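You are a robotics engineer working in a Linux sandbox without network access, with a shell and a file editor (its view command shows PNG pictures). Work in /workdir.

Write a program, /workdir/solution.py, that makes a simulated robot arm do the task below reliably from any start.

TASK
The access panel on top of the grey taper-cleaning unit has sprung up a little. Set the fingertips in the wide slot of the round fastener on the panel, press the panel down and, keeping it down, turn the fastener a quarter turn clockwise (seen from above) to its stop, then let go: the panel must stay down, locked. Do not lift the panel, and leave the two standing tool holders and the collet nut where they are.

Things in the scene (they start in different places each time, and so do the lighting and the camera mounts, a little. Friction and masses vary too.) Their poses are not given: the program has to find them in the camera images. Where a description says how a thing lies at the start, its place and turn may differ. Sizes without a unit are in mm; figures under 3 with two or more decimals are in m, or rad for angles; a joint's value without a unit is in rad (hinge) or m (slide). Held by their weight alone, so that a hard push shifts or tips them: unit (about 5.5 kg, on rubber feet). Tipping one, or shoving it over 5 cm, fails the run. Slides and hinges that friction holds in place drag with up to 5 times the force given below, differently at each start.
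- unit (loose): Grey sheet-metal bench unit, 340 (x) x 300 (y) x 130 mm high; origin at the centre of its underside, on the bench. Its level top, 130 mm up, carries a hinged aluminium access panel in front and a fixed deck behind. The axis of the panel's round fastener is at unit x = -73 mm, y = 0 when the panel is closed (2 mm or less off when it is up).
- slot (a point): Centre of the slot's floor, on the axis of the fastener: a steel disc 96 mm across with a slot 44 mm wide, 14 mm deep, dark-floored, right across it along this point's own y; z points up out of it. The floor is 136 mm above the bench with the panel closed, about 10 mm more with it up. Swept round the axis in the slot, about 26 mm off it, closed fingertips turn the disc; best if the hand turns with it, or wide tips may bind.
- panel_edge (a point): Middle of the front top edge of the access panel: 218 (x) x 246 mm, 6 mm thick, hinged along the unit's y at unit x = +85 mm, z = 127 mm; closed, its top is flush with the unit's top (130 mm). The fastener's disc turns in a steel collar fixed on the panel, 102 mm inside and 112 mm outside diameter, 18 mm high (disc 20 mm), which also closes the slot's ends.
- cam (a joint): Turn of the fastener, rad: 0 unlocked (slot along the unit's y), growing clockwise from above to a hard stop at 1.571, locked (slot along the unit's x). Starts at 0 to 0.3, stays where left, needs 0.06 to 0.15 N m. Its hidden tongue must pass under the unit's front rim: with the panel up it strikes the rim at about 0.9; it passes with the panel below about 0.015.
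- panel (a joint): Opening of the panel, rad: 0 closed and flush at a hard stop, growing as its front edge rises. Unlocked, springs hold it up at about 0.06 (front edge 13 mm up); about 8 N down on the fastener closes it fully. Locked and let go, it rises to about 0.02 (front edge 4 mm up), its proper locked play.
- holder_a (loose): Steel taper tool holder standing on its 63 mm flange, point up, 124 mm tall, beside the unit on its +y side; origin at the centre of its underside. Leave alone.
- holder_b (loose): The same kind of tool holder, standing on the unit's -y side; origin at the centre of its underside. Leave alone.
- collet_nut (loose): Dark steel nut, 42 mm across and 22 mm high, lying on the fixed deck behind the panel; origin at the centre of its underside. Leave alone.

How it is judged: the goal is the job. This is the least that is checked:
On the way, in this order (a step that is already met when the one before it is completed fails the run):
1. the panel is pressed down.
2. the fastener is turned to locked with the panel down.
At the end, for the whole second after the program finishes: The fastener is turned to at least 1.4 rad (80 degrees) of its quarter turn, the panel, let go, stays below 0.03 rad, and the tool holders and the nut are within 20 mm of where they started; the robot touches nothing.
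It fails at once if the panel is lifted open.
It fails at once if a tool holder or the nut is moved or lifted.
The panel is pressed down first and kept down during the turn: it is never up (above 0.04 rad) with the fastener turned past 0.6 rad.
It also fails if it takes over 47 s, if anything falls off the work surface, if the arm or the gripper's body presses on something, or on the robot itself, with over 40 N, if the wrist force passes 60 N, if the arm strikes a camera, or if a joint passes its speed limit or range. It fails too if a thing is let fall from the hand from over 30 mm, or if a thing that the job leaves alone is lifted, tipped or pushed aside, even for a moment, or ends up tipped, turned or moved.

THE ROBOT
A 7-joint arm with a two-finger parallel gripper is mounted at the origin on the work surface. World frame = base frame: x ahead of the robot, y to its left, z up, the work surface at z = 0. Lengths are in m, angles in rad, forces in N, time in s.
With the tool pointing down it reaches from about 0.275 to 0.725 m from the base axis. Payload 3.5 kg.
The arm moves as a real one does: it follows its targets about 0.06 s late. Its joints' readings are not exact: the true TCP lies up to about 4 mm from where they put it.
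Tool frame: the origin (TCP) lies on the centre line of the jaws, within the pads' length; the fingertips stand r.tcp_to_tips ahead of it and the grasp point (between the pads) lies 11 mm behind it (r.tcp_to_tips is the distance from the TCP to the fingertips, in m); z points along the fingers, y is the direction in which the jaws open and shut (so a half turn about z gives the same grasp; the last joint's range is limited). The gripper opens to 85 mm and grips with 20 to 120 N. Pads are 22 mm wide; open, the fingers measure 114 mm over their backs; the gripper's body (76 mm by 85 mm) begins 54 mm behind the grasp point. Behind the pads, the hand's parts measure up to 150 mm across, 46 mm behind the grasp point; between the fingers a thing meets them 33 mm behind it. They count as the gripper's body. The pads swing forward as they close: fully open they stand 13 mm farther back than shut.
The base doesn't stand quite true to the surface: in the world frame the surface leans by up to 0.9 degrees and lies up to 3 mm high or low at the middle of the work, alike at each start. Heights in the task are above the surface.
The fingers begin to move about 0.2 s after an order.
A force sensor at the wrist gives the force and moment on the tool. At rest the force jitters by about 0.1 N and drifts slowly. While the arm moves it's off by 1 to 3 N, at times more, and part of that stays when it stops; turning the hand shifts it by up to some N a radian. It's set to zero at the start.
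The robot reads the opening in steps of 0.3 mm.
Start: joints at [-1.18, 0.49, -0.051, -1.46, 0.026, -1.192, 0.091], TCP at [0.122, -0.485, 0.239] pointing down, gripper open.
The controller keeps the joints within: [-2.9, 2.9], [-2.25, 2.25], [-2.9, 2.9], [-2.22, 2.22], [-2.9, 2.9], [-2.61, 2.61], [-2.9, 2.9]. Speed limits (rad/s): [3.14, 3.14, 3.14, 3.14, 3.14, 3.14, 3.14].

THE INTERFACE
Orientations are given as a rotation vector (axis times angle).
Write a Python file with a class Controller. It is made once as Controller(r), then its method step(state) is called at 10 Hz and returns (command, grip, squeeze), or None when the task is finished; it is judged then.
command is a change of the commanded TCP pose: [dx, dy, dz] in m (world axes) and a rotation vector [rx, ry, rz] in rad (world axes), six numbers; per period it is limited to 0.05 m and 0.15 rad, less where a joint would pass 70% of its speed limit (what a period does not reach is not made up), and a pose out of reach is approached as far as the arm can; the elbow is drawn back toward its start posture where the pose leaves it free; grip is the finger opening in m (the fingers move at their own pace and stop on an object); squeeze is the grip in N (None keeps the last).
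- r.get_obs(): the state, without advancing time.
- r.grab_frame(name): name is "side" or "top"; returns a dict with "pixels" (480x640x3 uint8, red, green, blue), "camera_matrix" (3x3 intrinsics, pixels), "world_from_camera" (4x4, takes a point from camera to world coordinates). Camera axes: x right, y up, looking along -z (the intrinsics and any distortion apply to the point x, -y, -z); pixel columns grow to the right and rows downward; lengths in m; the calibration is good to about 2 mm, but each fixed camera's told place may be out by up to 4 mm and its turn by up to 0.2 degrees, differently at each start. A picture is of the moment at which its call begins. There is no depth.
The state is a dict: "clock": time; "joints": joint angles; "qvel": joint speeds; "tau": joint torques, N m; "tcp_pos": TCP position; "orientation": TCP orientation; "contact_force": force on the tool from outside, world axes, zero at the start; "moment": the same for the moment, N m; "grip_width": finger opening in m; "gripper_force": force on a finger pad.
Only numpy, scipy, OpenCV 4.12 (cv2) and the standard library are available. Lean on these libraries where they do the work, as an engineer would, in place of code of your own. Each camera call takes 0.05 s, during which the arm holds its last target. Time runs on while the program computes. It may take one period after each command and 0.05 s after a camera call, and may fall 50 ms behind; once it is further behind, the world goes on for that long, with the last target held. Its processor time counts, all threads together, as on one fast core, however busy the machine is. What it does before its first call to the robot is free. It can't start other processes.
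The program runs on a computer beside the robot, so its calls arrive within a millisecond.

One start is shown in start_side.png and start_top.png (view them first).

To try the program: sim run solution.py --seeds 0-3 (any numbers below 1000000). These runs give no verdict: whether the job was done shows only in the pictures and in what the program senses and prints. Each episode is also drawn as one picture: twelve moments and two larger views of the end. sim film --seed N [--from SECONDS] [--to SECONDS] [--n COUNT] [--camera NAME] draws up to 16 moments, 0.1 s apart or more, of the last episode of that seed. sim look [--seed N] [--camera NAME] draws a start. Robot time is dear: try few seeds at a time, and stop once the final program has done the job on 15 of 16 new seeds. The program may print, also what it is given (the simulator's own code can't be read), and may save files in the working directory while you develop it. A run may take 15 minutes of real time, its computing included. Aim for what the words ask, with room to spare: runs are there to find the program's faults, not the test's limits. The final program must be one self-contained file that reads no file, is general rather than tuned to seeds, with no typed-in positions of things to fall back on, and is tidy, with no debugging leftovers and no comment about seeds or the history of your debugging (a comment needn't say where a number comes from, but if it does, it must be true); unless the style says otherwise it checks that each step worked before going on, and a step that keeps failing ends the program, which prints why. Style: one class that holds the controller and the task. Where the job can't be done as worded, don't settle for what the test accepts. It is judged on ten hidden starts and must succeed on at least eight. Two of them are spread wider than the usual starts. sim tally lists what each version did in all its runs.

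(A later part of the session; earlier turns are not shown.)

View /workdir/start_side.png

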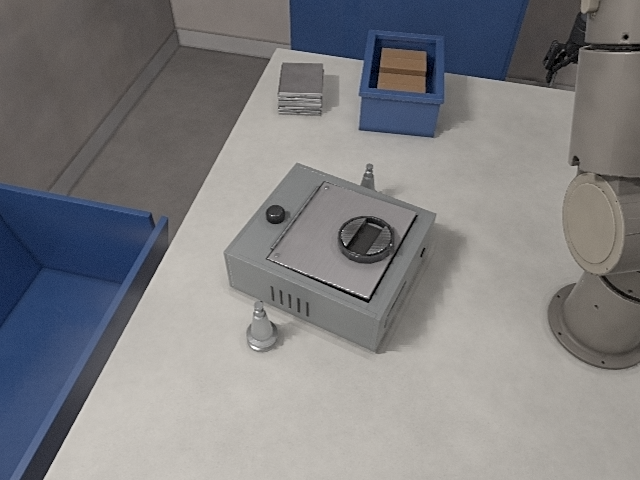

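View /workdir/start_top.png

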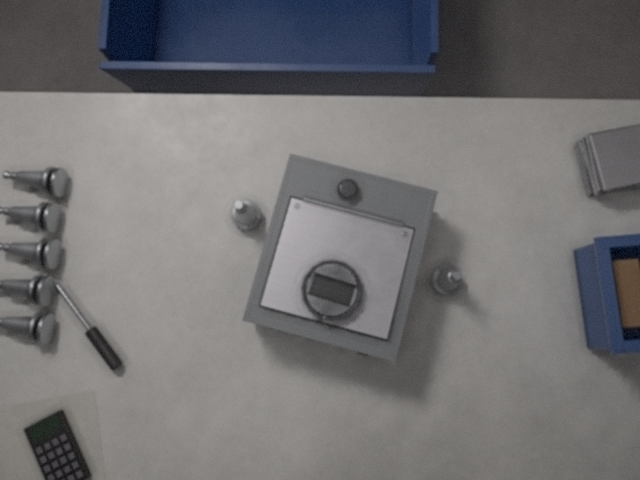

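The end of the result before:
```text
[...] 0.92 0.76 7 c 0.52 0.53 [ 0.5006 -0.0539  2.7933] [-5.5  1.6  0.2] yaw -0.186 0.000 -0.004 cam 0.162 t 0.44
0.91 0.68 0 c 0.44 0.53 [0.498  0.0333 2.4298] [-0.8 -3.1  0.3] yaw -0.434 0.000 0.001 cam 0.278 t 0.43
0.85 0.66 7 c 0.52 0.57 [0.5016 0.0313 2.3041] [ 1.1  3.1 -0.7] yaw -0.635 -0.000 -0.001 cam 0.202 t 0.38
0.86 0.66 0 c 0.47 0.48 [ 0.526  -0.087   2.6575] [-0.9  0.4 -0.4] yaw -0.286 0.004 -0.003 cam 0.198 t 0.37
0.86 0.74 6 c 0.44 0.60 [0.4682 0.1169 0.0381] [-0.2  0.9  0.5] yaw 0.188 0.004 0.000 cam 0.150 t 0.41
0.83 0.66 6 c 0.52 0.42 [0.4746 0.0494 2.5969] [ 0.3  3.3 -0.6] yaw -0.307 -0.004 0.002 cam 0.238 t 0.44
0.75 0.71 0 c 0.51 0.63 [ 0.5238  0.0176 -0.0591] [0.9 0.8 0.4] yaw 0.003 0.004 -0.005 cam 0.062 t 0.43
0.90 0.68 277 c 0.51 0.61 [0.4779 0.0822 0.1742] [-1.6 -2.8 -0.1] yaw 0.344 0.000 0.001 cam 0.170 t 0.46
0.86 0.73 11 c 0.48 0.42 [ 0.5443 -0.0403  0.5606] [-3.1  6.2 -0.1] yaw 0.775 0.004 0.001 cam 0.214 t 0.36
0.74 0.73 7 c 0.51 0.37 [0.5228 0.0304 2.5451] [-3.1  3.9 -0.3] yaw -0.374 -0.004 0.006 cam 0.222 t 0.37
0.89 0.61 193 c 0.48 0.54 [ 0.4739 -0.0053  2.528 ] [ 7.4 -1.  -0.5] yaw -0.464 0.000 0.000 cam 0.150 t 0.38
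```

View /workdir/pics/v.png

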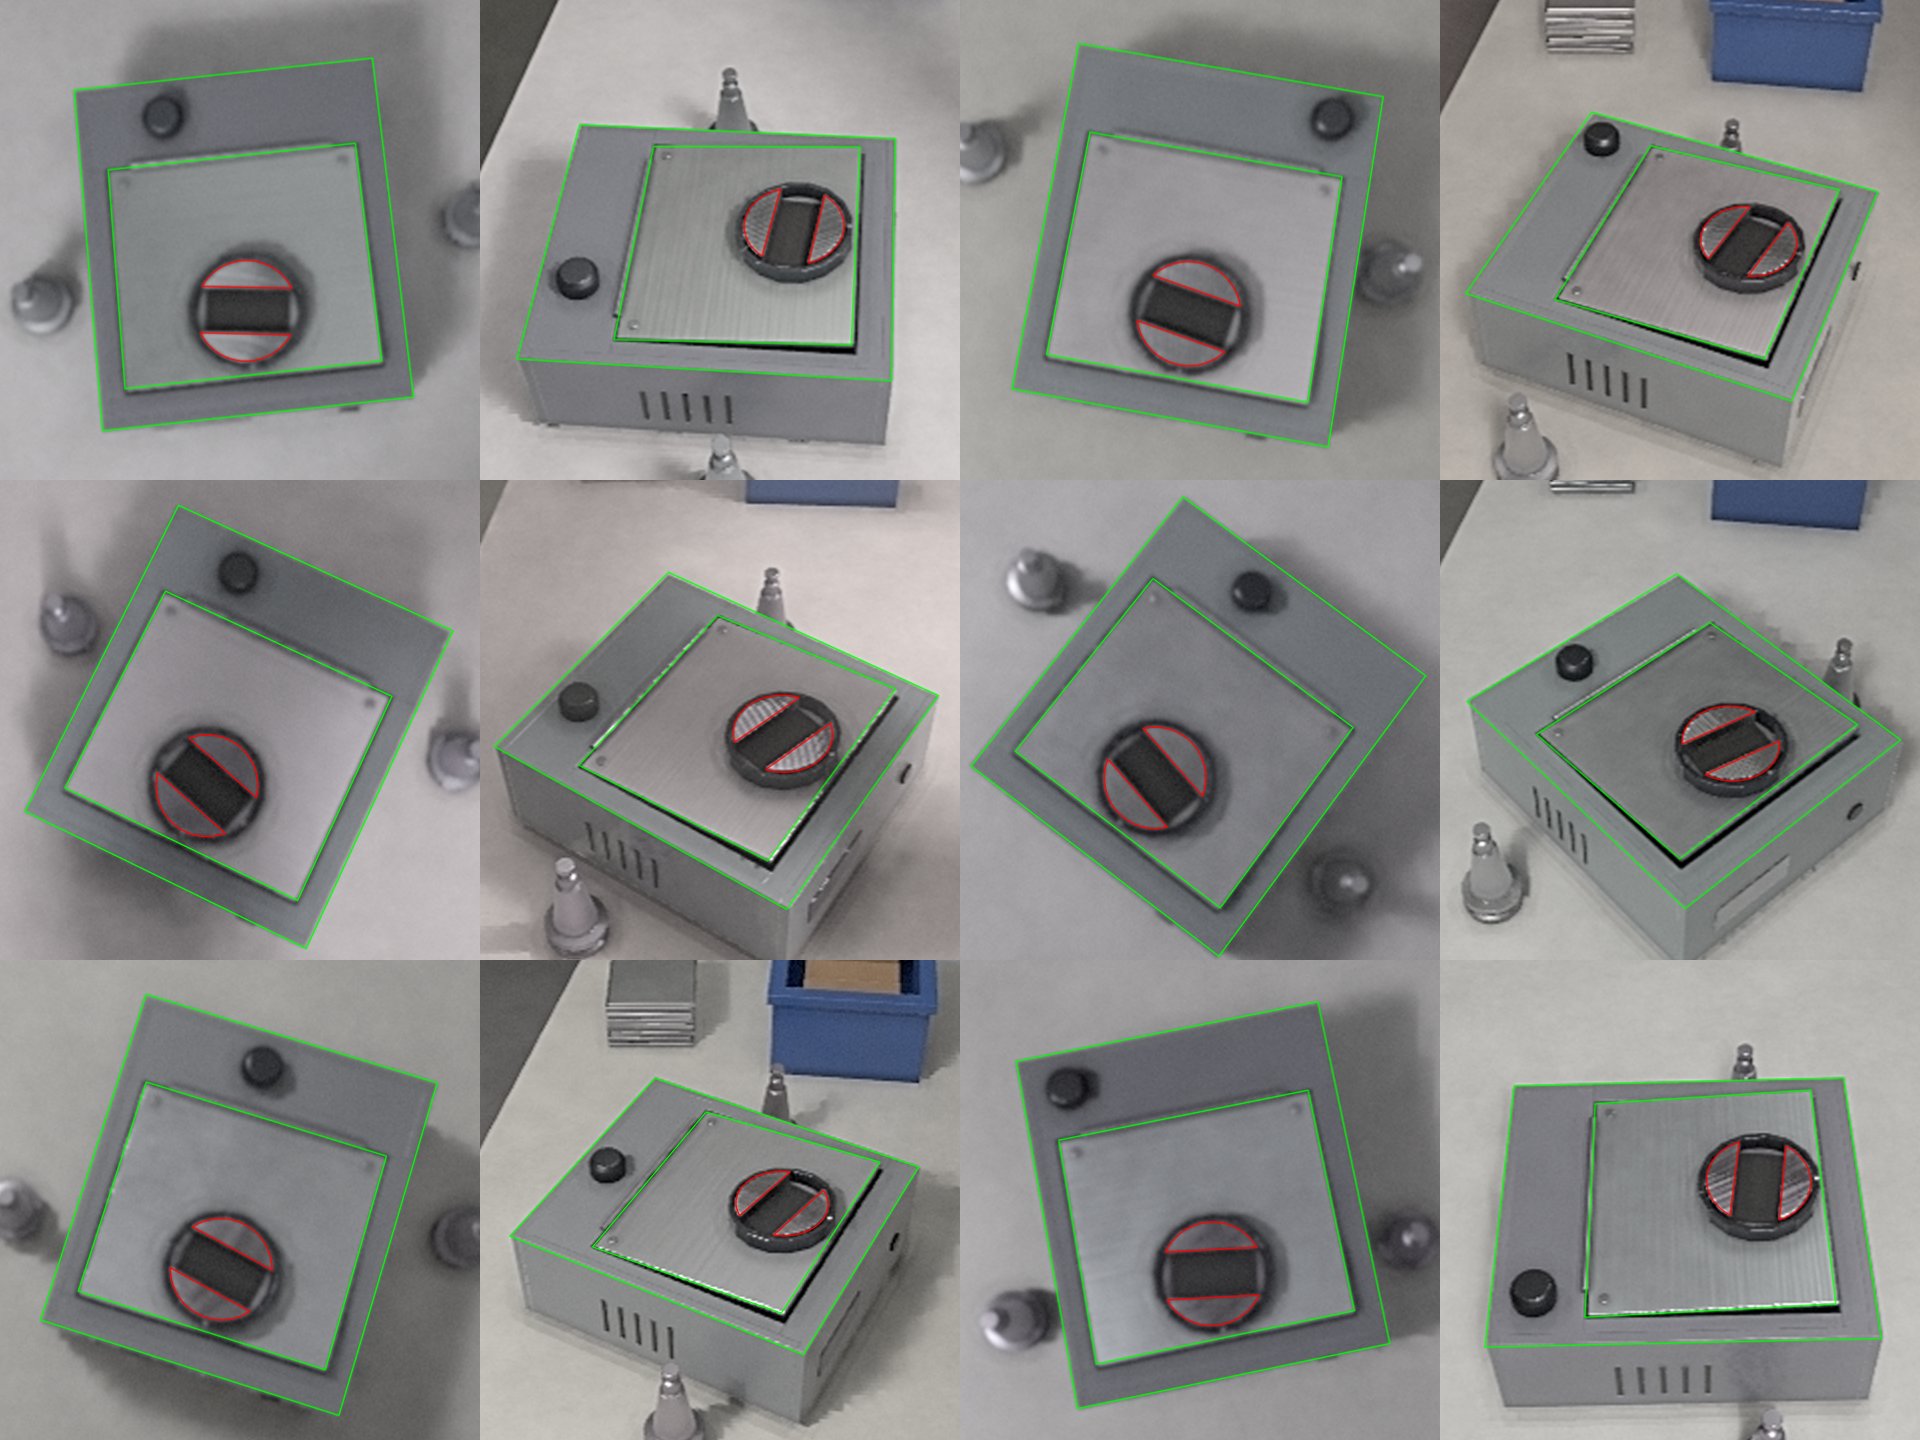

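```bash
cd /workdir; cp solution.py dev/vision_only.py; cat > dev/exp1.py <<'E'
import sys; sys.path.insert(0,'/workdir/dev')
import numpy as np, pickle, time
from scipy.spatial.transform import Rotation as Ro
exec(open('/workdir/dev/vision_only.py').read().replace('class Controller','class V'))
class Controller(V):
    def __init__(s,r):
        s.r=r; s.g=s.run(); s.log=[]; s.ph=''
    def step(s,st):
        s.st=st
        c=next(s.g,None)
        s.log.append((s.ph,st,c))
        if c is None:
            pickle.dump(s.log,open('/workdir/data/log.pkl','wb')); return None
        return c,0.046,60
    def yaw(s):
        m=Ro.from_rotvec(s.st['orientation']).as_matrix(); return np.arctan2(m[1,0],m[0,0])
    def move(s,p,yaw,n):
        R=Ro.from_euler('z',yaw)*Ro.from_euler('x',np.pi)
        d=np.r_[p-s.st['tcp_pos'],(R*Ro.from_rotvec(s.st['orientation']).inv()).as_rotvec()]
        for w in np.diff((1-np.cos(np.linspace(0,np.pi,n+1)))/2): yield d*w
        for _ in range(3): yield np.zeros(6)
    def run(s):
        V=[s._grab('top'),s._grab('side')]
        sc,g=s._search_disc(V[0],.06); a,p=s._fit_disc(V[0],g,.06); b,q=s._fit_disc(V[1],p,.06)
        uy=s._fit_unit_yaw(V,[p,q],.06); d=(p+q)/2
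        cam=(uy-d[2]+1)%np.pi-1; print(d,uy,cam)
        az=np.arctan2(d[1],d[0]); yaw=(d[2]-0.9-az+np.pi/2)%np.pi-np.pi/2+az+0.9
        yield np.zeros(6)
        s.ph='go'
        yield from s.move(np.r_[d[:2],.25],yaw,28)
        yield from s.move(np.r_[d[:2],.175],yaw,10)
        yield from s.move(np.r_[d[:2],.165],yaw,4)
        f0=s.st['contact_force'].copy(); m0=s.st['moment'].copy()
        s.ph='press'
        for i in range(80):
            F=s.st['contact_force']-f0
            if F[2]>18: break
            yield np.array([0,0,-0.001 if F[2]<3 else -.0005,0,0,0])
        s.ph='hold'
        for i in range(4): yield np.zeros(6)
        pickle.dump([s.r.grab_frame('side')],open('/workdir/data/f.pkl','wb'))
        s.ph='turn'
        for i in range(int((np.pi/2-cam+.5)/.03)):
            F=s.st['contact_force']-f0; M=s.st['moment']-m0
            if abs(M[2])>1.6 or np.linalg.norm(F)>40: break
            lat=np.sign(F[:2])*np.maximum(np.abs(F[:2])-3,0)*2e-5
            yield np.array([*lat,np.clip((F[2]-18)*1e-5,-2e-4,2e-4),0,0,-.03])
        s.ph='hold'
        for i in range(4): yield np.zeros(6)
        s.ph='back'
        for i in range(10):
            if (s.st['moment']-m0)[2]<.3: break
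            yield np.array([0,0,0,0,0,.008])
        s.ph='up'
        for i in range(16): yield np.array([0,0,.0006,0,0,0])
        yield from s.move(np.r_[d[:2],.26],s.yaw(),10)
E
cat > dev/show.py <<'E'
import pickle,sys,numpy as np
from scipy.spatial.transform import Rotation as Ro
L=pickle.load(open(sys.argv[1],'rb')); np.set_printoptions(suppress=True,linewidth=200)
skip=sys.argv[2:] 
for ph,st,c in L:
    if ph in skip: continue
    m=Ro.from_rotvec(st['orientation']).as_matrix()
    f=lambda a,p:' '.join(f'{x:{p}}' for x in a)
    print(f"{st['clock']:5.1f} {ph:6.6s}",f(st['tcp_pos']*1e3,'6.1f'),f"y{np.arctan2(m[1,0],m[0,0]):6.3f} F",f(st['contact_force'],'5.1f'),'M',f(st['moment'],'5.2f'),f"w{st['grip_width']*1e3:.1f} q7 {st['joints'][6]:.2f}",'' if c is None else f'{c[2]*1e3:.2f} {c[5]:.3f}')
E
sim run dev/exp1.py --seeds 0; python3 dev/show.py data/log.pkl
```

```text
seed 0: ran (20.82 s, 0.07 s of it while the program computed)
  peaks (forces smoothed over 0.04 s; joint_speed as a share of its limit): {'wrist_N': 27.53, 'joint_speed': 0.21}
  printed:
    [ 0.49786979 -0.05315551  2.79510863] 6.096904250766736 0.1602029705860879
seed 0 drawn, picture: /workdir/pics/film_13_0.png
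1 run
  0.0         121.9 -481.8  237.0 y-1.324 F   0.0   0.0   0.0 M -0.00 -0.00 -0.00 w85.4 q7 0.09 0.00 0.000
  0.5 go      121.9 -481.8  237.0 y-1.324 F  -0.2  -0.1   0.1 M -0.00  0.01 -0.01 w85.4 q7 0.09 0.04 0.003
  0.6 go      122.0 -481.8  237.3 y-1.323 F  -0.5  -0.0  -0.7 M -0.00  0.03  0.00 w85.4 q7 0.09 0.12 0.009
  0.7 go      124.3 -480.9  238.3 y-1.318 F  -0.6  -0.2   0.3 M -0.04  0.04  0.00 w73.3 q7 0.09 0.20 0.015
  0.8 go      129.0 -476.1  238.8 y-1.306 F  -2.0  -0.6   0.8 M -0.01  0.05  0.00 w59.0 q7 0.09 0.28 0.021
  0.9 go      135.9 -468.3  239.3 y-1.289 F  -0.9  -0.8  -0.8 M -0.02  0.05  0.00 w46.3 q7 0.09 0.35 0.027
  1.0 go      145.0 -458.2  240.0 y-1.265 F  -1.8  -1.0  -1.0 M -0.02  0.05  0.00 w46.0 q7 0.10 0.42 0.032
  1.1 go      156.2 -445.6  240.6 y-1.236 F  -1.0   1.2  -0.1 M -0.02  0.04 -0.01 w46.0 q7 0.10 0.48 0.037
  1.2 go      168.9 -430.7  241.2 y-1.202 F  -0.2  -0.4  -0.9 M  0.00  0.05  0.00 w46.0 q7 0.11 0.54 0.041
  1.3 go      182.8 -414.1  241.9 y-1.166 F  -1.4   0.1  -0.2 M -0.01  0.05 -0.00 w46.0 q7 0.12 0.59 0.045
  1.4 go      198.9 -395.5  242.7 y-1.124 F  -1.0   1.9  -1.0 M -0.01  0.05  0.01 w46.0 q7 0.13 0.64 0.048
  1.5 go      216.8 -375.3  243.4 y-1.078 F  -0.6  -0.3  -0.5 M -0.01  0.05 -0.00 w46.0 q7 0.15 0.67 0.051
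  1.6 go      235.7 -353.8  244.2 y-1.028 F  -1.8  -0.1   0.1 M  0.00  0.05  0.00 w46.0 q7 0.17 0.70 0.053
  1.7 go      255.5 -331.2  245.0 y-0.977 F  -0.0  -1.1   0.2 M  0.00  0.05  0.01 w46.0 q7 0.19 0.72 0.054
  1.8 go      276.0 -307.8  245.8 y-0.923 F  -1.4   2.0  -1.0 M -0.01  0.05  0.00 w46.0 q7 0.22 0.73 0.055
  1.9 go      296.9 -284.0  246.6 y-0.869 F  -0.2  -0.5   0.1 M  0.01  0.05  0.01 w46.0 q7 0.25 0.73 0.055
  2.0 go      318.3 -260.2  247.4 y-0.814 F   0.3  -1.3  -0.3 M  0.01  0.04  0.01 w46.0 q7 0.27 0.72 0.054
  2.1 go      339.4 -236.4  247.9 y-0.759 F  -0.1  -1.1  -0.1 M -0.02  0.00  0.00 w46.0 q7 0.30 0.70 0.053
  2.2 go      358.5 -212.3  248.4 y-0.705 F  -2.0   0.1  -0.9 M  0.02  0.06  0.00 w46.0 q7 0.33 0.67 0.051
  2.3 go      378.9 -189.8  249.8 y-0.653 F  -1.2   0.9   0.9 M  0.02  0.04  0.02 w46.0 q7 0.35 0.64 0.048
  2.4 go      398.0 -168.1  250.5 y-0.603 F  -1.8   0.2  -0.5 M  0.01  0.04  0.01 w46.0 q7 0.37 0.59 0.045
  2.5 go      415.9 -147.7  251.0 y-0.556 F  -1.2   0.5   0.1 M  0.02  0.04  0.01 w46.0 q7 0.39 0.54 0.041
  2.6 go      432.4 -128.8  251.4 y-0.513 F  -1.2  -0.3   0.5 M  0.02  0.04  0.01 w46.0 q7 0.40 0.48 0.037
  2.7 go      447.5 -111.7  251.9 y-0.474 F  -1.2   0.1  -0.4 M  0.03  0.04  0.01 w46.0 q7 0.41 0.42 0.032
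  2.8 go      460.8  -96.6  252.2 y-0.440 F  -0.3   1.6  -1.3 M  0.02  0.06  0.01 w46.0 q7 0.42 0.35 0.027
  2.9 go      472.9  -83.6  252.1 y-0.410 F  -1.2  -0.7   0.2 M  0.02  0.04  0.01 w46.0 q7 0.42 0.28 0.021
  3.0 go      482.5  -73.1  251.9 y-0.386 F  -0.9   0.4   0.5 M  0.03  0.04  0.01 w46.0 q7 0.42 0.20 0.015
  3.1 go      489.6  -65.1  251.8 y-0.368 F  -1.3   0.4  -0.0 M  0.01  0.04  0.00 w46.0 q7 0.43 0.12 0.009
  3.2 go      494.7  -59.3  251.9 y-0.356 F  -1.8  -0.4  -0.6 M -0.01  0.05  0.01 w46.0 q7 0.43 0.04 0.003
  3.3 go      497.6  -55.8  251.9 y-0.347 F  -1.2   0.3   0.1 M  0.06  0.04  0.01 w46.0 q7 0.42 0.00 0.000
  3.4 go      497.8  -56.9  252.3 y-0.347 F  -1.8  -0.9  -0.0 M -0.02  0.07  0.01 w46.0 q7 0.42 0.00 0.000
  3.5 go      497.5  -57.1  252.4 y-0.348 F  -2.0  -0.4  -0.2 M -0.01  0.08  0.01 w46.0 q7 0.42 0.00 0.000
  3.6 go      497.6  -56.8  252.4 y-0.348 F  -1.8  -0.6  -0.1 M -0.01  0.08  0.01 w46.0 q7 0.41 -1.89 0.000
  3.7 go      497.4  -56.6  251.9 y-0.348 F  -2.0  -0.5   0.1 M -0.01  0.08  0.01 w46.0 q7 0.41 -5.50 0.000
  3.8 go      498.6  -56.4  249.3 y-0.348 F  -1.3  -0.7   0.8 M -0.01  0.04  0.01 w46.0 q7 0.41 -8.56 0.000
  3.9 go      499.3  -55.9  242.5 y-0.348 F  -0.9  -0.3   0.3 M -0.01  0.05  0.02 w46.0 q7 0.41 -10.79 0.000
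  4.0 go      498.2  -55.3  231.8 y-0.347 F  -1.9  -0.5  -0.2 M -0.01  0.07  0.01 w46.0 q7 0.40 -11.96 0.000
  4.1 go      497.9  -54.8  219.9 y-0.347 F  -1.6  -0.9   1.2 M -0.01  0.06  0.01 w46.0 q7 0.40 -11.96 0.000
  4.2 go      497.8  -54.1  207.7 y-0.347 F  -1.8  -1.6  -0.0 M -0.00  0.06  0.01 w46.0 q7 0.40 -10.79 0.000
  4.3 go      497.7  -53.5  196.0 y-0.346 F  -1.4  -1.1   0.1 M -0.00  0.06  0.01 w46.0 q7 0.40 -8.56 0.000
  4.4 go      497.6  -53.1  186.1 y-0.346 F  -2.4  -0.2  -0.9 M -0.01  0.07  0.01 w46.0 q7 0.40 -5.50 0.000
  4.5 go      497.6  -52.7  178.9 y-0.346 F  -1.7   0.2  -1.0 M -0.01  0.06  0.02 w46.0 q7 0.39 -1.89 0.000
  4.6 go      497.6  -52.6  175.1 y-0.346 F  -1.5  -0.3  -0.7 M -0.01  0.06  0.01 w46.0 q7 0.39 0.00 0.000
  4.7 go      497.3  -52.6  174.3 y-0.346 F  -1.7  -0.8  -0.3 M -0.01  0.06  0.01 w46.0 q7 0.39 0.00 0.000
  4.8 go      496.9  -52.6  174.4 y-0.346 F  -2.1  -0.8  -0.0 M -0.02  0.07  0.01 w46.0 q7 0.39 0.00 0.000
  4.9 go      497.8  -52.6  174.9 y-0.346 F  -1.6  -0.6   0.1 M -0.01  0.06  0.00 w46.0 q7 0.38 -1.45 -0.000
  5.0 go      497.9  -52.7  174.6 y-0.346 F  -1.6  -0.4   0.4 M -0.01  0.07  0.01 w46.0 q7 0.38 -3.50 -0.000
  5.1 go      498.3  -52.8  172.4 y-0.346 F  -1.5  -0.9  -0.4 M -0.02  0.06  0.01 w46.0 q7 0.38 -3.50 -0.000
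  5.2 go      499.4  -53.0  169.0 y-0.346 F  -1.9  -1.4  -0.4 M -0.01  0.04  0.01 w46.0 q7 0.38 -1.45 -0.000
  5.3 go      498.5  -53.0  165.5 y-0.347 F  -1.3  -1.0  -0.4 M -0.01  0.07  0.01 w46.0 q7 0.37 0.00 0.000
  5.4 go      498.0  -53.2  164.5 y-0.347 F  -1.4  -0.3  -0.1 M -0.01  0.04  0.01 w46.0 q7 0.37 0.00 0.000
  5.5 go      497.3  -53.1  164.5 y-0.346 F  -1.6  -0.4   0.1 M -0.01  0.04  0.01 w46.0 q7 0.37 0.00 0.000
  5.6 press   497.3  -53.1  164.6 y-0.347 F  -1.7  -0.6   0.0 M -0.01  0.06  0.01 w46.0 q7 0.37 -1.00 0.000
  5.7 press   497.8  -53.1  164.6 y-0.346 F  -1.3  -0.4   0.4 M -0.02  0.05  0.01 w46.0 q7 0.37 -1.00 0.000
  5.8 press   497.7  -53.1  163.4 y-0.347 F  -1.4  -0.6  -0.1 M -0.01  0.06  0.01 w46.0 q7 0.36 -1.00 0.000
  5.9 press   497.7  -53.2  162.3 y-0.347 F  -1.5  -0.5   0.0 M -0.01  0.06  0.01 w46.0 q7 0.36 -1.00 0.000
  6.0 press   497.9  -53.1  161.4 y-0.347 F  -1.3  -0.6   0.4 M -0.01  0.05  0.01 w46.0 q7 0.36 -1.00 0.000
  6.1 press   498.0  -53.1  160.4 y-0.347 F  -1.6  -0.1   0.1 M -0.01  0.06  0.01 w46.0 q7 0.36 -1.00 0.000
  6.2 press   498.0  -53.1  159.5 y-0.347 F  -1.8  -0.4   0.1 M -0.00  0.06  0.01 w46.0 q7 0.36 -1.00 0.000
  6.3 press   498.0  -53.2  158.5 y-0.347 F  -1.9  -0.7  -0.1 M -0.01  0.06  0.01 w46.0 q7 0.36 -1.00 0.000
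  6.4 press   498.1  -53.2  157.5 y-0.347 F  -1.7  -0.5  -0.1 M -0.01  0.05  0.01 w46.0 q7 0.35 -1.00 0.000
  6.5 press   498.1  -53.2  156.5 y-0.347 F  -1.9  -0.5   0.1 M -0.01  0.06  0.01 w46.0 q7 0.35 -1.00 0.000
  6.6 press   498.1  -53.2  155.5 y-0.347 F  -2.0  -0.7  -0.1 M -0.02  0.06  0.01 w46.0 q7 0.35 -1.00 0.000
  6.7 press   498.1  -53.2  154.5 y-0.347 F  -1.4  -0.4  -0.0 M -0.01  0.06  0.00 w46.0 q7 0.35 -1.00 0.000
  6.8 press   498.2  -53.1  153.5 y-0.347 F  -1.7  -0.4  -0.1 M -0.00  0.06  0.01 w46.0 q7 0.35 -1.00 0.000
  6.9 press   498.2  -53.2  152.6 y-0.347 F  -1.7  -0.2   0.2 M -0.01  0.06  0.01 w46.0 q7 0.35 -1.00 0.000
  7.0 press   498.3  -53.2  151.6 y-0.347 F  -1.9  -0.4   0.1 M -0.01  0.06  0.01 w46.0 q7 0.35 -1.00 0.000
  7.1 press   498.4  -53.1  150.6 y-0.347 F  -1.9  -0.4   0.1 M -0.02  0.07  0.01 w46.0 q7 0.34 -1.00 0.000
  7.2 press   498.4  -53.2  149.7 y-0.347 F  -2.1   0.1   1.1 M  0.02  0.16  0.01 w46.0 q7 0.34 -1.00 0.000
  7.3 press   498.4  -53.1  148.8 y-0.347 F  -3.1   0.3   1.3 M  0.10  0.34  0.03 w46.0 q7 0.34 -1.00 0.000
  7.4 press   498.4  -53.1  147.8 y-0.346 F  -3.6   0.1   2.2 M  0.12  0.50  0.04 w46.0 q7 0.34 -1.00 0.000
  7.5 press   498.5  -53.1  146.9 y-0.346 F  -4.7   0.3   3.1 M  0.19  0.70  0.08 w46.0 q7 0.34 -0.50 0.000
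  7.6 press   498.4  -53.1  145.9 y-0.346 F  -3.7   0.5   3.5 M  0.25  0.53  0.08 w46.0 q7 0.34 -0.50 0.000
  7.7 press   498.3  -53.1  145.4 y-0.346 F  -3.9   0.6   3.8 M  0.29  0.54  0.08 w46.0 q7 0.34 -0.50 0.000
  7.8 press   498.3  -53.1  144.9 y-0.346 F  -3.9   0.8   4.4 M  0.33  0.54  0.08 w46.0 q7 0.34 -0.50 0.000
  7.9 press   498.3  -53.1  144.4 y-0.346 F  -3.7   0.9   5.1 M  0.37  0.54  0.08 w46.0 q7 0.34 -0.50 0.000
  8.0 press   498.2  -53.1  143.8 y-0.346 F  -3.9   1.0   5.3 M  0.41  0.54  0.08 w46.0 q7 0.33 -0.50 0.000
  8.1 press   498.1  -53.1  143.3 y-0.346 F  -4.0   1.2   5.8 M  0.44  0.54  0.08 w46.0 q7 0.33 -0.50 0.000
  8.2 press   498.1  -53.1  142.8 y-0.346 F  -4.1   1.2   6.3 M  0.47  0.55  0.08 w46.0 q7 0.33 -0.50 0.000
  8.3 press   498.1  -53.0  142.3 y-0.346 F  -4.1   1.3   6.7 M  0.50  0.56  0.08 w46.0 q7 0.33 -0.50 0.000
  8.4 press   498.0  -53.0  141.8 y-0.346 F  -4.4   0.9   7.1 M  0.52  0.59  0.09 w46.0 q7 0.33 -0.50 0.000
  8.5 press   498.0  -53.0  141.4 y-0.346 F  -4.7   1.2   7.7 M  0.54  0.61  0.10 w46.0 q7 0.33 -0.50 0.000
  8.6 press   498.0  -53.0  140.9 y-0.346 F  -4.5   1.4   8.0 M  0.58  0.64  0.10 w46.0 q7 0.33 -0.50 0.000
  8.7 press   498.0  -53.0  140.6 y-0.346 F  -5.7   1.8  12.0 M  0.80  0.82  0.14 w46.0 q7 0.33 -0.50 0.000
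  8.8 press   498.0  -53.0  140.4 y-0.346 F  -6.7   2.6  17.0 M  1.06  1.01  0.17 w46.0 q7 0.33 -0.50 0.000
  8.9 hold    498.1  -53.0  140.3 y-0.345 F  -8.1   3.3  22.0 M  1.31  1.23  0.20 w46.0 q7 0.33 0.00 0.000
  9.0 hold    498.1  -53.0  140.2 y-0.345 F  -8.4   3.4  25.1 M  1.45  1.24  0.21 w46.0 q7 0.33 0.00 0.000
  9.1 hold    498.1  -53.0  140.2 y-0.345 F  -7.7   3.4  24.9 M  1.43  1.10  0.20 w46.0 q7 0.32 0.00 0.000
  9.2 hold    498.0  -53.0  140.2 y-0.345 F  -7.0   3.4  25.6 M  1.45  0.96  0.18 w46.0 q7 0.32 0.00 0.000
  9.3 turn    498.0  -53.0  140.2 y-0.346 F  -6.4   3.4  26.1 M  1.46  0.85  0.17 w46.0 q7 0.32 0.08 -0.030
  9.4 turn    497.8  -52.9  140.2 y-0.358 F  -8.9   3.2  27.1 M  1.44  1.30  0.25 w46.0 q7 0.33 0.09 -0.030
  9.5 turn    497.9  -53.0  140.2 y-0.387 F  -9.3   3.9  25.9 M  1.52  1.38  0.24 w46.0 q7 0.36 0.08 -0.030
  9.6 turn    498.0  -53.1  140.2 y-0.417 F  -7.8   3.2  25.4 M  1.37  1.23  0.25 w46.0 q7 0.38 0.07 -0.030
  9.7 turn    497.9  -53.1  140.2 y-0.447 F  -8.5   2.7  23.9 M  1.27  1.18  0.24 w46.0 q7 0.41 0.06 -0.030
  9.8 turn    497.8  -53.1  140.3 y-0.477 F  -7.6   2.8  23.3 M  1.21  1.11  0.25 w46.0 q7 0.44 0.05 -0.030
  9.9 turn    497.7  -53.2  140.2 y-0.507 F  -7.6   2.9  22.7 M  1.14  1.04  0.25 w46.0 q7 0.46 0.05 -0.030
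 10.0 turn    497.7  -53.2  140.3 y-0.537 F  -7.6   2.8  21.7 M  1.07  1.00  0.26 w46.0 q7 0.49 0.04 -0.030
 10.1 turn    497.7  -53.2  140.3 y-0.567 F  -6.4   2.4  21.3 M  1.02  0.93  0.26 w46.0 q7 0.51 0.03 -0.030
 10.2 turn    497.7  -53.3  140.3 y-0.597 F  -7.2   2.3  21.1 M  0.95  0.87  0.25 w46.0 q7 0.54 0.03 -0.030
 10.3 turn    497.7  -53.3  140.2 y-0.627 F  -6.4   1.6  20.7 M  0.90  0.82  0.26 w46.0 q7 0.57 0.03 -0.030
 10.4 turn    497.6  -53.3  140.3 y-0.657 F  -6.4   2.3  20.7 M  0.88  0.80  0.26 w46.0 q7 0.59 0.03 -0.030
 10.5 turn    497.6  -53.3  140.3 y-0.687 F  -6.1   1.9  20.2 M  0.86  0.78  0.25 w46.0 q7 0.62 0.02 -0.030
 10.6 turn    497.6  -53.3  140.3 y-0.717 F  -5.7   1.7  20.1 M  0.85  0.75  0.26 w46.0 q7 0.65 0.02 -0.030
 10.7 turn    497.6  -53.3  140.3 y-0.747 F  -5.6   1.5  20.3 M  0.73  0.63  0.22 w46.0 q7 0.68 0.02 -0.030
 10.8 turn    497.6  -53.3  140.3 y-0.777 F  -5.8   1.2  19.2 M  0.75  0.68  0.25 w46.0 q7 0.70 0.01 -0.030
 10.9 turn    497.6  -53.3  140.3 y-0.807 F  -4.8   1.5  18.8 M  0.71  0.64  0.26 w46.0 q7 0.73 0.01 -0.030
 11.0 turn    497.6  -53.4  140.3 y-0.837 F  -4.7   1.3  18.6 M  0.64  0.59  0.26 w46.0 q7 0.76 0.01 -0.030
 11.1 turn    497.7  -53.5  140.3 y-0.867 F  -5.1   0.8  17.9 M  0.55  0.54  0.26 w46.0 q7 0.78 -0.00 -0.030
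 11.2 turn    497.7  -53.5  140.3 y-0.897 F  -4.9   1.5  17.2 M  0.49  0.51  0.26 w46.0 q7 0.81 -0.01 -0.030
 11.3 turn    497.8  -53.6  140.3 y-0.927 F  -4.5   0.4  17.6 M  0.41  0.44  0.26 w46.0 q7 0.84 -0.00 -0.030
 11.4 turn    497.8  -53.7  140.3 y-0.957 F  -3.7  -0.1  16.6 M  0.32  0.39  0.27 w46.0 q7 0.87 -0.01 -0.030
 11.5 turn    497.9  -53.8  140.3 y-0.987 F  -3.4   0.1  16.6 M  0.22  0.35  0.27 w46.0 q7 0.90 -0.01 -0.030
 11.6 turn    497.9  -53.9  140.3 y-1.017 F  -3.4  -0.4  16.9 M  0.10  0.29  0.26 w46.0 q7 0.92 -0.01 -0.030
 11.7 turn    498.0  -54.0  140.3 y-1.047 F  -2.6  -1.0  16.7 M  0.03  0.25  0.27 w46.0 q7 0.95 -0.01 -0.030
 11.8 turn    498.1  -54.1  140.3 y-1.077 F  -2.6  -1.2  16.3 M -0.06  0.21  0.27 w46.0 q7 0.98 -0.02 -0.030
 11.9 turn    498.1  -54.3  140.3 y-1.107 F  -1.3  -1.4  16.4 M -0.16  0.17  0.27 w46.0 q7 1.01 -0.02 -0.030
 12.0 turn    498.1  -54.4  140.3 y-1.137 F  -1.7  -2.1  15.4 M -0.26  0.15  0.27 w46.0 q7 1.04 -0.03 -0.030
 12.1 turn    498.2  -54.5  140.3 y-1.167 F  -1.2  -2.1  16.0 M -0.35  0.13  0.27 w46.0 q7 1.06 -0.02 -0.030
 12.2 turn    498.2  -54.6  140.3 y-1.197 F  -1.2  -2.5  15.9 M -0.43  0.12  0.27 w46.0 q7 1.09 -0.02 -0.030
 12.3 turn    498.3  -54.7  140.3 y-1.227 F  -0.8  -2.4  15.4 M -0.52  0.10  0.29 w46.0 q7 1.12 -0.03 -0.030
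 12.4 turn    498.3  -54.9  140.3 y-1.257 F  -1.4  -2.4  15.4 M -0.62  0.09  0.27 w46.0 q7 1.15 -0.03 -0.030
 12.5 turn    498.3  -55.0  140.3 y-1.287 F  -0.5  -2.8  15.4 M -0.69  0.07  0.28 w46.0 q7 1.18 -0.03 -0.030
 12.6 turn    498.3  -55.1  140.3 y-1.317 F  -0.5  -3.5  15.9 M -0.77  0.09  0.28 w46.0 q7 1.21 -0.02 -0.030
 12.7 turn    498.3  -55.2  140.3 y-1.347 F  -0.4  -4.3  15.3 M -0.86  0.08  0.28 w46.0 q7 1.23 -0.03 -0.030
 12.8 turn    498.3  -55.4  140.3 y-1.377 F  -0.1  -4.6  15.3 M -0.93  0.08  0.28 w46.0 q7 1.26 -0.03 -0.030
 12.9 turn    498.4  -55.5  140.3 y-1.407 F   0.1  -5.1  15.4 M -1.01  0.09  0.28 w46.0 q7 1.29 -0.03 -0.030
 13.0 turn    498.4  -55.6  140.3 y-1.437 F   0.7  -5.7  15.5 M -1.06  0.09  0.28 w46.0 q7 1.32 -0.03 -0.030
 13.1 turn    498.4  -55.7  140.3 y-1.467 F   0.1  -5.0  16.0 M -1.11  0.12  0.29 w46.0 q7 1.35 -0.02 -0.030
 13.2 turn    498.4  -55.9  140.3 y-1.497 F   0.3  -5.7  16.1 M -1.17  0.14  0.29 w46.0 q7 1.38 -0.02 -0.030
 13.3 turn    498.4  -56.0  140.3 y-1.527 F   0.6  -6.3  15.9 M -1.22  0.16  0.29 w46.0 q7 1.41 -0.02 -0.030
 13.4 turn    498.3  -56.1  140.3 y-1.557 F   0.6  -5.6  16.2 M -1.26  0.18  0.29 w46.0 q7 1.43 -0.02 -0.030
 13.5 turn    498.3  -56.3  140.2 y-1.587 F   0.3  -5.6  16.2 M -1.31  0.19  0.30 w46.0 q7 1.46 -0.02 -0.030
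 13.6 turn    498.3  -56.4  140.3 y-1.617 F   0.6  -6.8  15.5 M -1.44  0.19  0.29 w46.0 q7 1.49 -0.03 -0.030
 13.7 turn    498.3  -56.7  140.3 y-1.647 F   0.6  -7.1  15.8 M -1.52  0.22  0.30 w46.0 q7 1.52 -0.02 -0.030
 13.8 turn    498.3  -56.9  140.3 y-1.678 F   0.5  -8.2  16.1 M -1.60  0.25  0.29 w46.0 q7 1.55 -0.02 -0.030
 13.9 turn    498.2  -57.1  140.2 y-1.708 F   0.2  -8.6  16.2 M -1.66  0.29  0.30 w46.0 q7 1.58 -0.02 -0.030
 14.0 turn    498.2  -57.4  140.3 y-1.738 F   0.3  -8.4  16.8 M -1.69  0.33  0.30 w46.0 q7 1.61 -0.01 -0.030
 14.1 turn    498.1  -57.5  140.3 y-1.768 F   0.6  -8.2  17.1 M -1.70  0.39  0.28 w46.0 q7 1.64 -0.01 -0.030
 14.2 turn    498.0  -57.8  140.3 y-1.798 F   0.4  -9.3  16.8 M -1.81  0.45  0.30 w46.0 q7 1.67 -0.01 -0.030
 14.3 turn    497.9  -58.0  140.3 y-1.828 F  -0.2  -9.2  17.4 M -1.81  0.51  0.29 w46.0 q7 1.69 -0.01 -0.030
 14.4 turn    497.8  -58.2  140.3 y-1.858 F   0.1  -9.5  17.4 M -1.83  0.57  0.29 w46.0 q7 1.72 -0.01 -0.030
 14.5 turn    497.7  -58.3  140.2 y-1.888 F  -0.3  -9.2  18.1 M -1.82  0.62  0.29 w46.0 q7 1.75 0.00 -0.030
 14.6 turn    497.6  -58.4  140.2 y-1.918 F  -0.9  -9.8  17.8 M -1.91  0.73  0.32 w46.0 q7 1.78 -0.00 -0.030
 14.7 turn    497.4  -58.7  140.2 y-1.948 F  -1.1  -9.8  18.1 M -1.87  0.83  0.31 w46.0 q7 1.81 0.00 -0.030
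 14.8 turn    497.3  -59.0  140.2 y-1.978 F  -2.0 -10.8  19.4 M -1.85  0.90  0.31 w46.0 q7 1.84 0.01 -0.030
 14.9 turn    497.1  -59.2  140.2 y-2.008 F  -2.4 -11.3  18.2 M -2.07  1.06  0.35 w46.0 q7 1.87 0.00 -0.030
 15.0 turn    496.9  -59.4  140.2 y-2.038 F  -2.7 -11.1  18.6 M -1.90  1.14  0.29 w46.0 q7 1.90 0.01 -0.030
 15.1 turn    496.8  -59.5  140.2 y-2.066 F  -3.0 -10.6  19.5 M -1.97  1.21  0.62 w46.0 q7 1.92 0.01 -0.030
 15.2 turn    497.2  -59.1  140.2 y-2.094 F  -1.1  -8.7  19.4 M -1.59  1.02  0.75 w46.0 q7 1.95 0.01 -0.030
 15.3 turn    497.7  -58.6  140.3 y-2.122 F   0.0  -7.4  18.5 M -1.35  0.80  0.93 w46.0 q7 1.98 0.00 -0.030
 15.4 turn    498.2  -58.1  140.3 y-2.152 F  -0.0  -7.2  19.9 M -0.85  0.31  0.95 w46.0 q7 2.01 0.02 -0.030
 15.5 turn    498.7  -57.7  140.4 y-2.181 F   1.1  -5.7  19.1 M -0.61  0.05  1.00 w46.0 q7 2.04 0.01 -0.030
 15.6 hold    499.0  -57.2  140.4 y-2.207 F   3.5  -5.0  18.5 M -0.68  0.03  1.34 w46.0 q7 2.07 0.00 0.000
 15.7 hold    499.1  -57.2  140.4 y-2.220 F   3.1  -5.1  18.4 M -0.76  0.02  1.88 w46.0 q7 2.08 0.00 0.000
 15.8 hold    499.1  -57.2  140.3 y-2.220 F  -0.5  -5.0  24.1 M -0.70  0.80  1.92 w46.0 q7 2.08 0.00 0.000
 15.9 hold    499.1  -57.2  140.3 y-2.220 F   1.4  -5.7  22.4 M -0.87  0.36  1.90 w46.0 q7 2.09 0.00 0.000
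 16.0 back    499.1  -57.2  140.3 y-2.220 F   1.1  -5.6  22.4 M -0.86  0.42  1.91 w46.0 q7 2.09 0.00 0.008
 16.1 back    499.1  -57.2  140.3 y-2.219 F   1.2  -5.3  22.7 M -0.79  0.41  1.74 w46.0 q7 2.09 0.00 0.008
 16.2 back    499.1  -57.1  140.3 y-2.215 F   1.3  -5.4  22.6 M -0.75  0.36  1.38 w46.0 q7 2.09 0.00 0.008
 16.3 back    499.1  -57.1  140.3 y-2.210 F   1.3  -4.9  22.5 M -0.67  0.31  1.06 w46.0 q7 2.09 0.00 0.008
 16.4 back    499.2  -57.1  140.3 y-2.204 F   1.2  -5.0  22.6 M -0.57  0.29  0.75 w46.0 q7 2.09 0.00 0.008
 16.5 back    499.2  -57.0  140.3 y-2.199 F   1.4  -4.1  22.6 M -0.47  0.25  0.45 w46.0 q7 2.09 0.00 0.008
 16.6 up      499.2  -56.9  140.3 y-2.193 F   1.7  -4.1  22.3 M -0.37  0.21  0.20 w46.0 q7 2.09 0.60 0.000
 16.7 up      499.2  -56.9  140.3 y-2.190 F   2.4  -4.0  19.1 M -0.47 -0.00  0.07 w46.0 q7 2.08 0.60 0.000
 16.8 up      499.2  -56.9  140.5 y-2.189 F   3.4  -4.9  12.9 M -0.68 -0.26  0.05 w46.0 q7 2.09 0.60 0.000
 16.9 up      499.2  -56.8  140.6 y-2.189 F   4.1  -5.7   7.8 M -0.90 -0.53  0.04 w46.0 q7 2.09 0.60 0.000
 17.0 up      499.2  -56.8  140.8 y-2.189 F   4.1  -5.9   6.0 M -0.98 -0.54  0.05 w46.0 q7 2.09 0.60 0.000
 17.1 up      499.3  -56.9  141.4 y-2.189 F   4.4  -5.8   5.9 M -1.00 -0.61  0.05 w46.0 q7 2.09 0.60 0.000
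 17.2 up      499.3  -56.8  142.0 y-2.189 F   4.5  -6.1   5.0 M -1.02 -0.63  0.04 w46.0 q7 2.10 0.60 0.000
 17.3 up      499.3  -56.9  142.5 y-2.189 F   4.6  -6.3   4.6 M -1.05 -0.68  0.03 w46.0 q7 2.10 0.60 0.000
 17.4 up      499.4  -56.8  143.1 y-2.189 F   4.8  -6.5   3.8 M -1.08 -0.72  0.03 w46.0 q7 2.10 0.60 0.000
 17.5 up      499.4  -56.9  143.7 y-2.189 F   5.1  -6.5   3.4 M -1.13 -0.77  0.02 w46.0 q7 2.10 0.60 0.000
 17.6 up      499.4  -56.9  144.0 y-2.189 F   6.0  -7.3  -1.4 M -1.36 -1.04  0.02 w46.0 q7 2.10 0.60 0.000
 17.7 up      499.0  -56.8  144.2 y-2.189 F   4.8  -6.9  -3.9 M -1.41 -1.01  0.03 w46.0 q7 2.10 0.60 0.000
 17.8 up      498.5  -56.7  144.6 y-2.189 F   4.4  -7.1  -4.9 M -1.40 -0.82  0.04 w46.0 q7 2.11 0.60 0.000
 17.9 up      498.1  -56.6  145.0 y-2.189 F   3.8  -6.4  -5.2 M -1.34 -0.63  0.06 w46.0 q7 2.11 0.60 0.000
 18.0 up      497.8  -56.6  145.4 y-2.189 F   2.7  -6.4  -5.8 M -1.33 -0.52  0.07 w46.0 q7 2.11 0.60 0.000
 18.1 up      497.5  -56.5  146.0 y-2.189 F   2.6  -6.2  -5.5 M -1.29 -0.39  0.08 w46.0 q7 2.11 0.60 0.000
 18.2 up      497.3  -56.5  146.5 y-2.189 F   1.9  -6.5  -5.6 M -1.26 -0.29  0.09 w46.0 q7 2.11 2.78 -0.000
 18.3 up      496.9  -56.4  147.5 y-2.190 F   2.6  -6.0  -5.3 M -1.22 -0.40  0.07 w46.0 q7 2.11 8.06 -0.000
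 18.4 up      494.9  -56.0  151.0 y-2.190 F   0.8  -4.6  -4.1 M -0.95 -0.20  0.06 w46.0 q7 2.12 12.56 -0.000
 18.5 up      495.0  -54.5  161.7 y-2.189 F   0.1  -0.8  -1.2 M -0.03 -0.02  0.01 w46.0 q7 2.12 15.82 -0.000
 18.6 up      496.9  -53.7  177.7 y-2.188 F   0.9   0.5  -0.2 M -0.02 -0.04  0.01 w46.0 q7 2.13 17.54 -0.000
 18.7 up      497.0  -53.3  194.8 y-2.189 F   1.4  -0.5  -0.2 M -0.03 -0.02 -0.00 w46.0 q7 2.13 17.54 -0.000
 18.8 up      497.2  -52.8  212.7 y-2.189 F   0.9   1.4   0.2 M -0.03 -0.03 -0.00 w46.0 q7 2.14 15.82 -0.000
 18.9 up      497.6  -52.3  230.0 y-2.189 F   1.9  -0.4   0.3 M -0.02 -0.04  0.00 w46.0 q7 2.14 12.56 -0.000
 19.0 up      497.8  -51.9  244.8 y-2.189 F   1.2  -1.5  -0.2 M -0.03 -0.05 -0.00 w46.0 q7 2.15 8.06 -0.000
 19.1 up      498.0  -51.7  255.8 y-2.188 F   0.5  -1.0   1.3 M -0.02 -0.04 -0.00 w46.0 q7 2.15 2.78 -0.000
 19.2 up      498.2  -51.7  261.6 y-2.188 F   0.8  -0.5   1.1 M -0.01 -0.04  0.01 w46.0 q7 2.16 0.00 0.000
 19.3 up      497.8  -51.8  262.2 y-2.188 F   0.7  -0.8  -0.3 M -0.02 -0.01 -0.00 w46.0 q7 2.16 0.00 0.000
 19.4 up      498.1  -51.9  262.0 y-2.189 F   0.9  -0.8  -0.3 M -0.02 -0.02  0.00 w46.0 q7 2.16 0.00 0.000
 19.5 up      498.4  -52.0  262.2 y-2.189 F   1.0  -0.8  -0.1 M -0.02 -0.03  0.01 w46.0 q7 2.16
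```

View /workdir/pics/film_13_0.png

```bash
cd /workdir; python3 -c "
import pickle,cv2
f=pickle.load(open('data/f.pkl','rb'))[0]['pixels'][100:280,280:460,::-1]
cv2.imwrite('pics/f.png',cv2.resize(f,None,fx=5,fy=5,interpolation=cv2.INTER_CUBIC))"
```

View /workdir/pics/f.png

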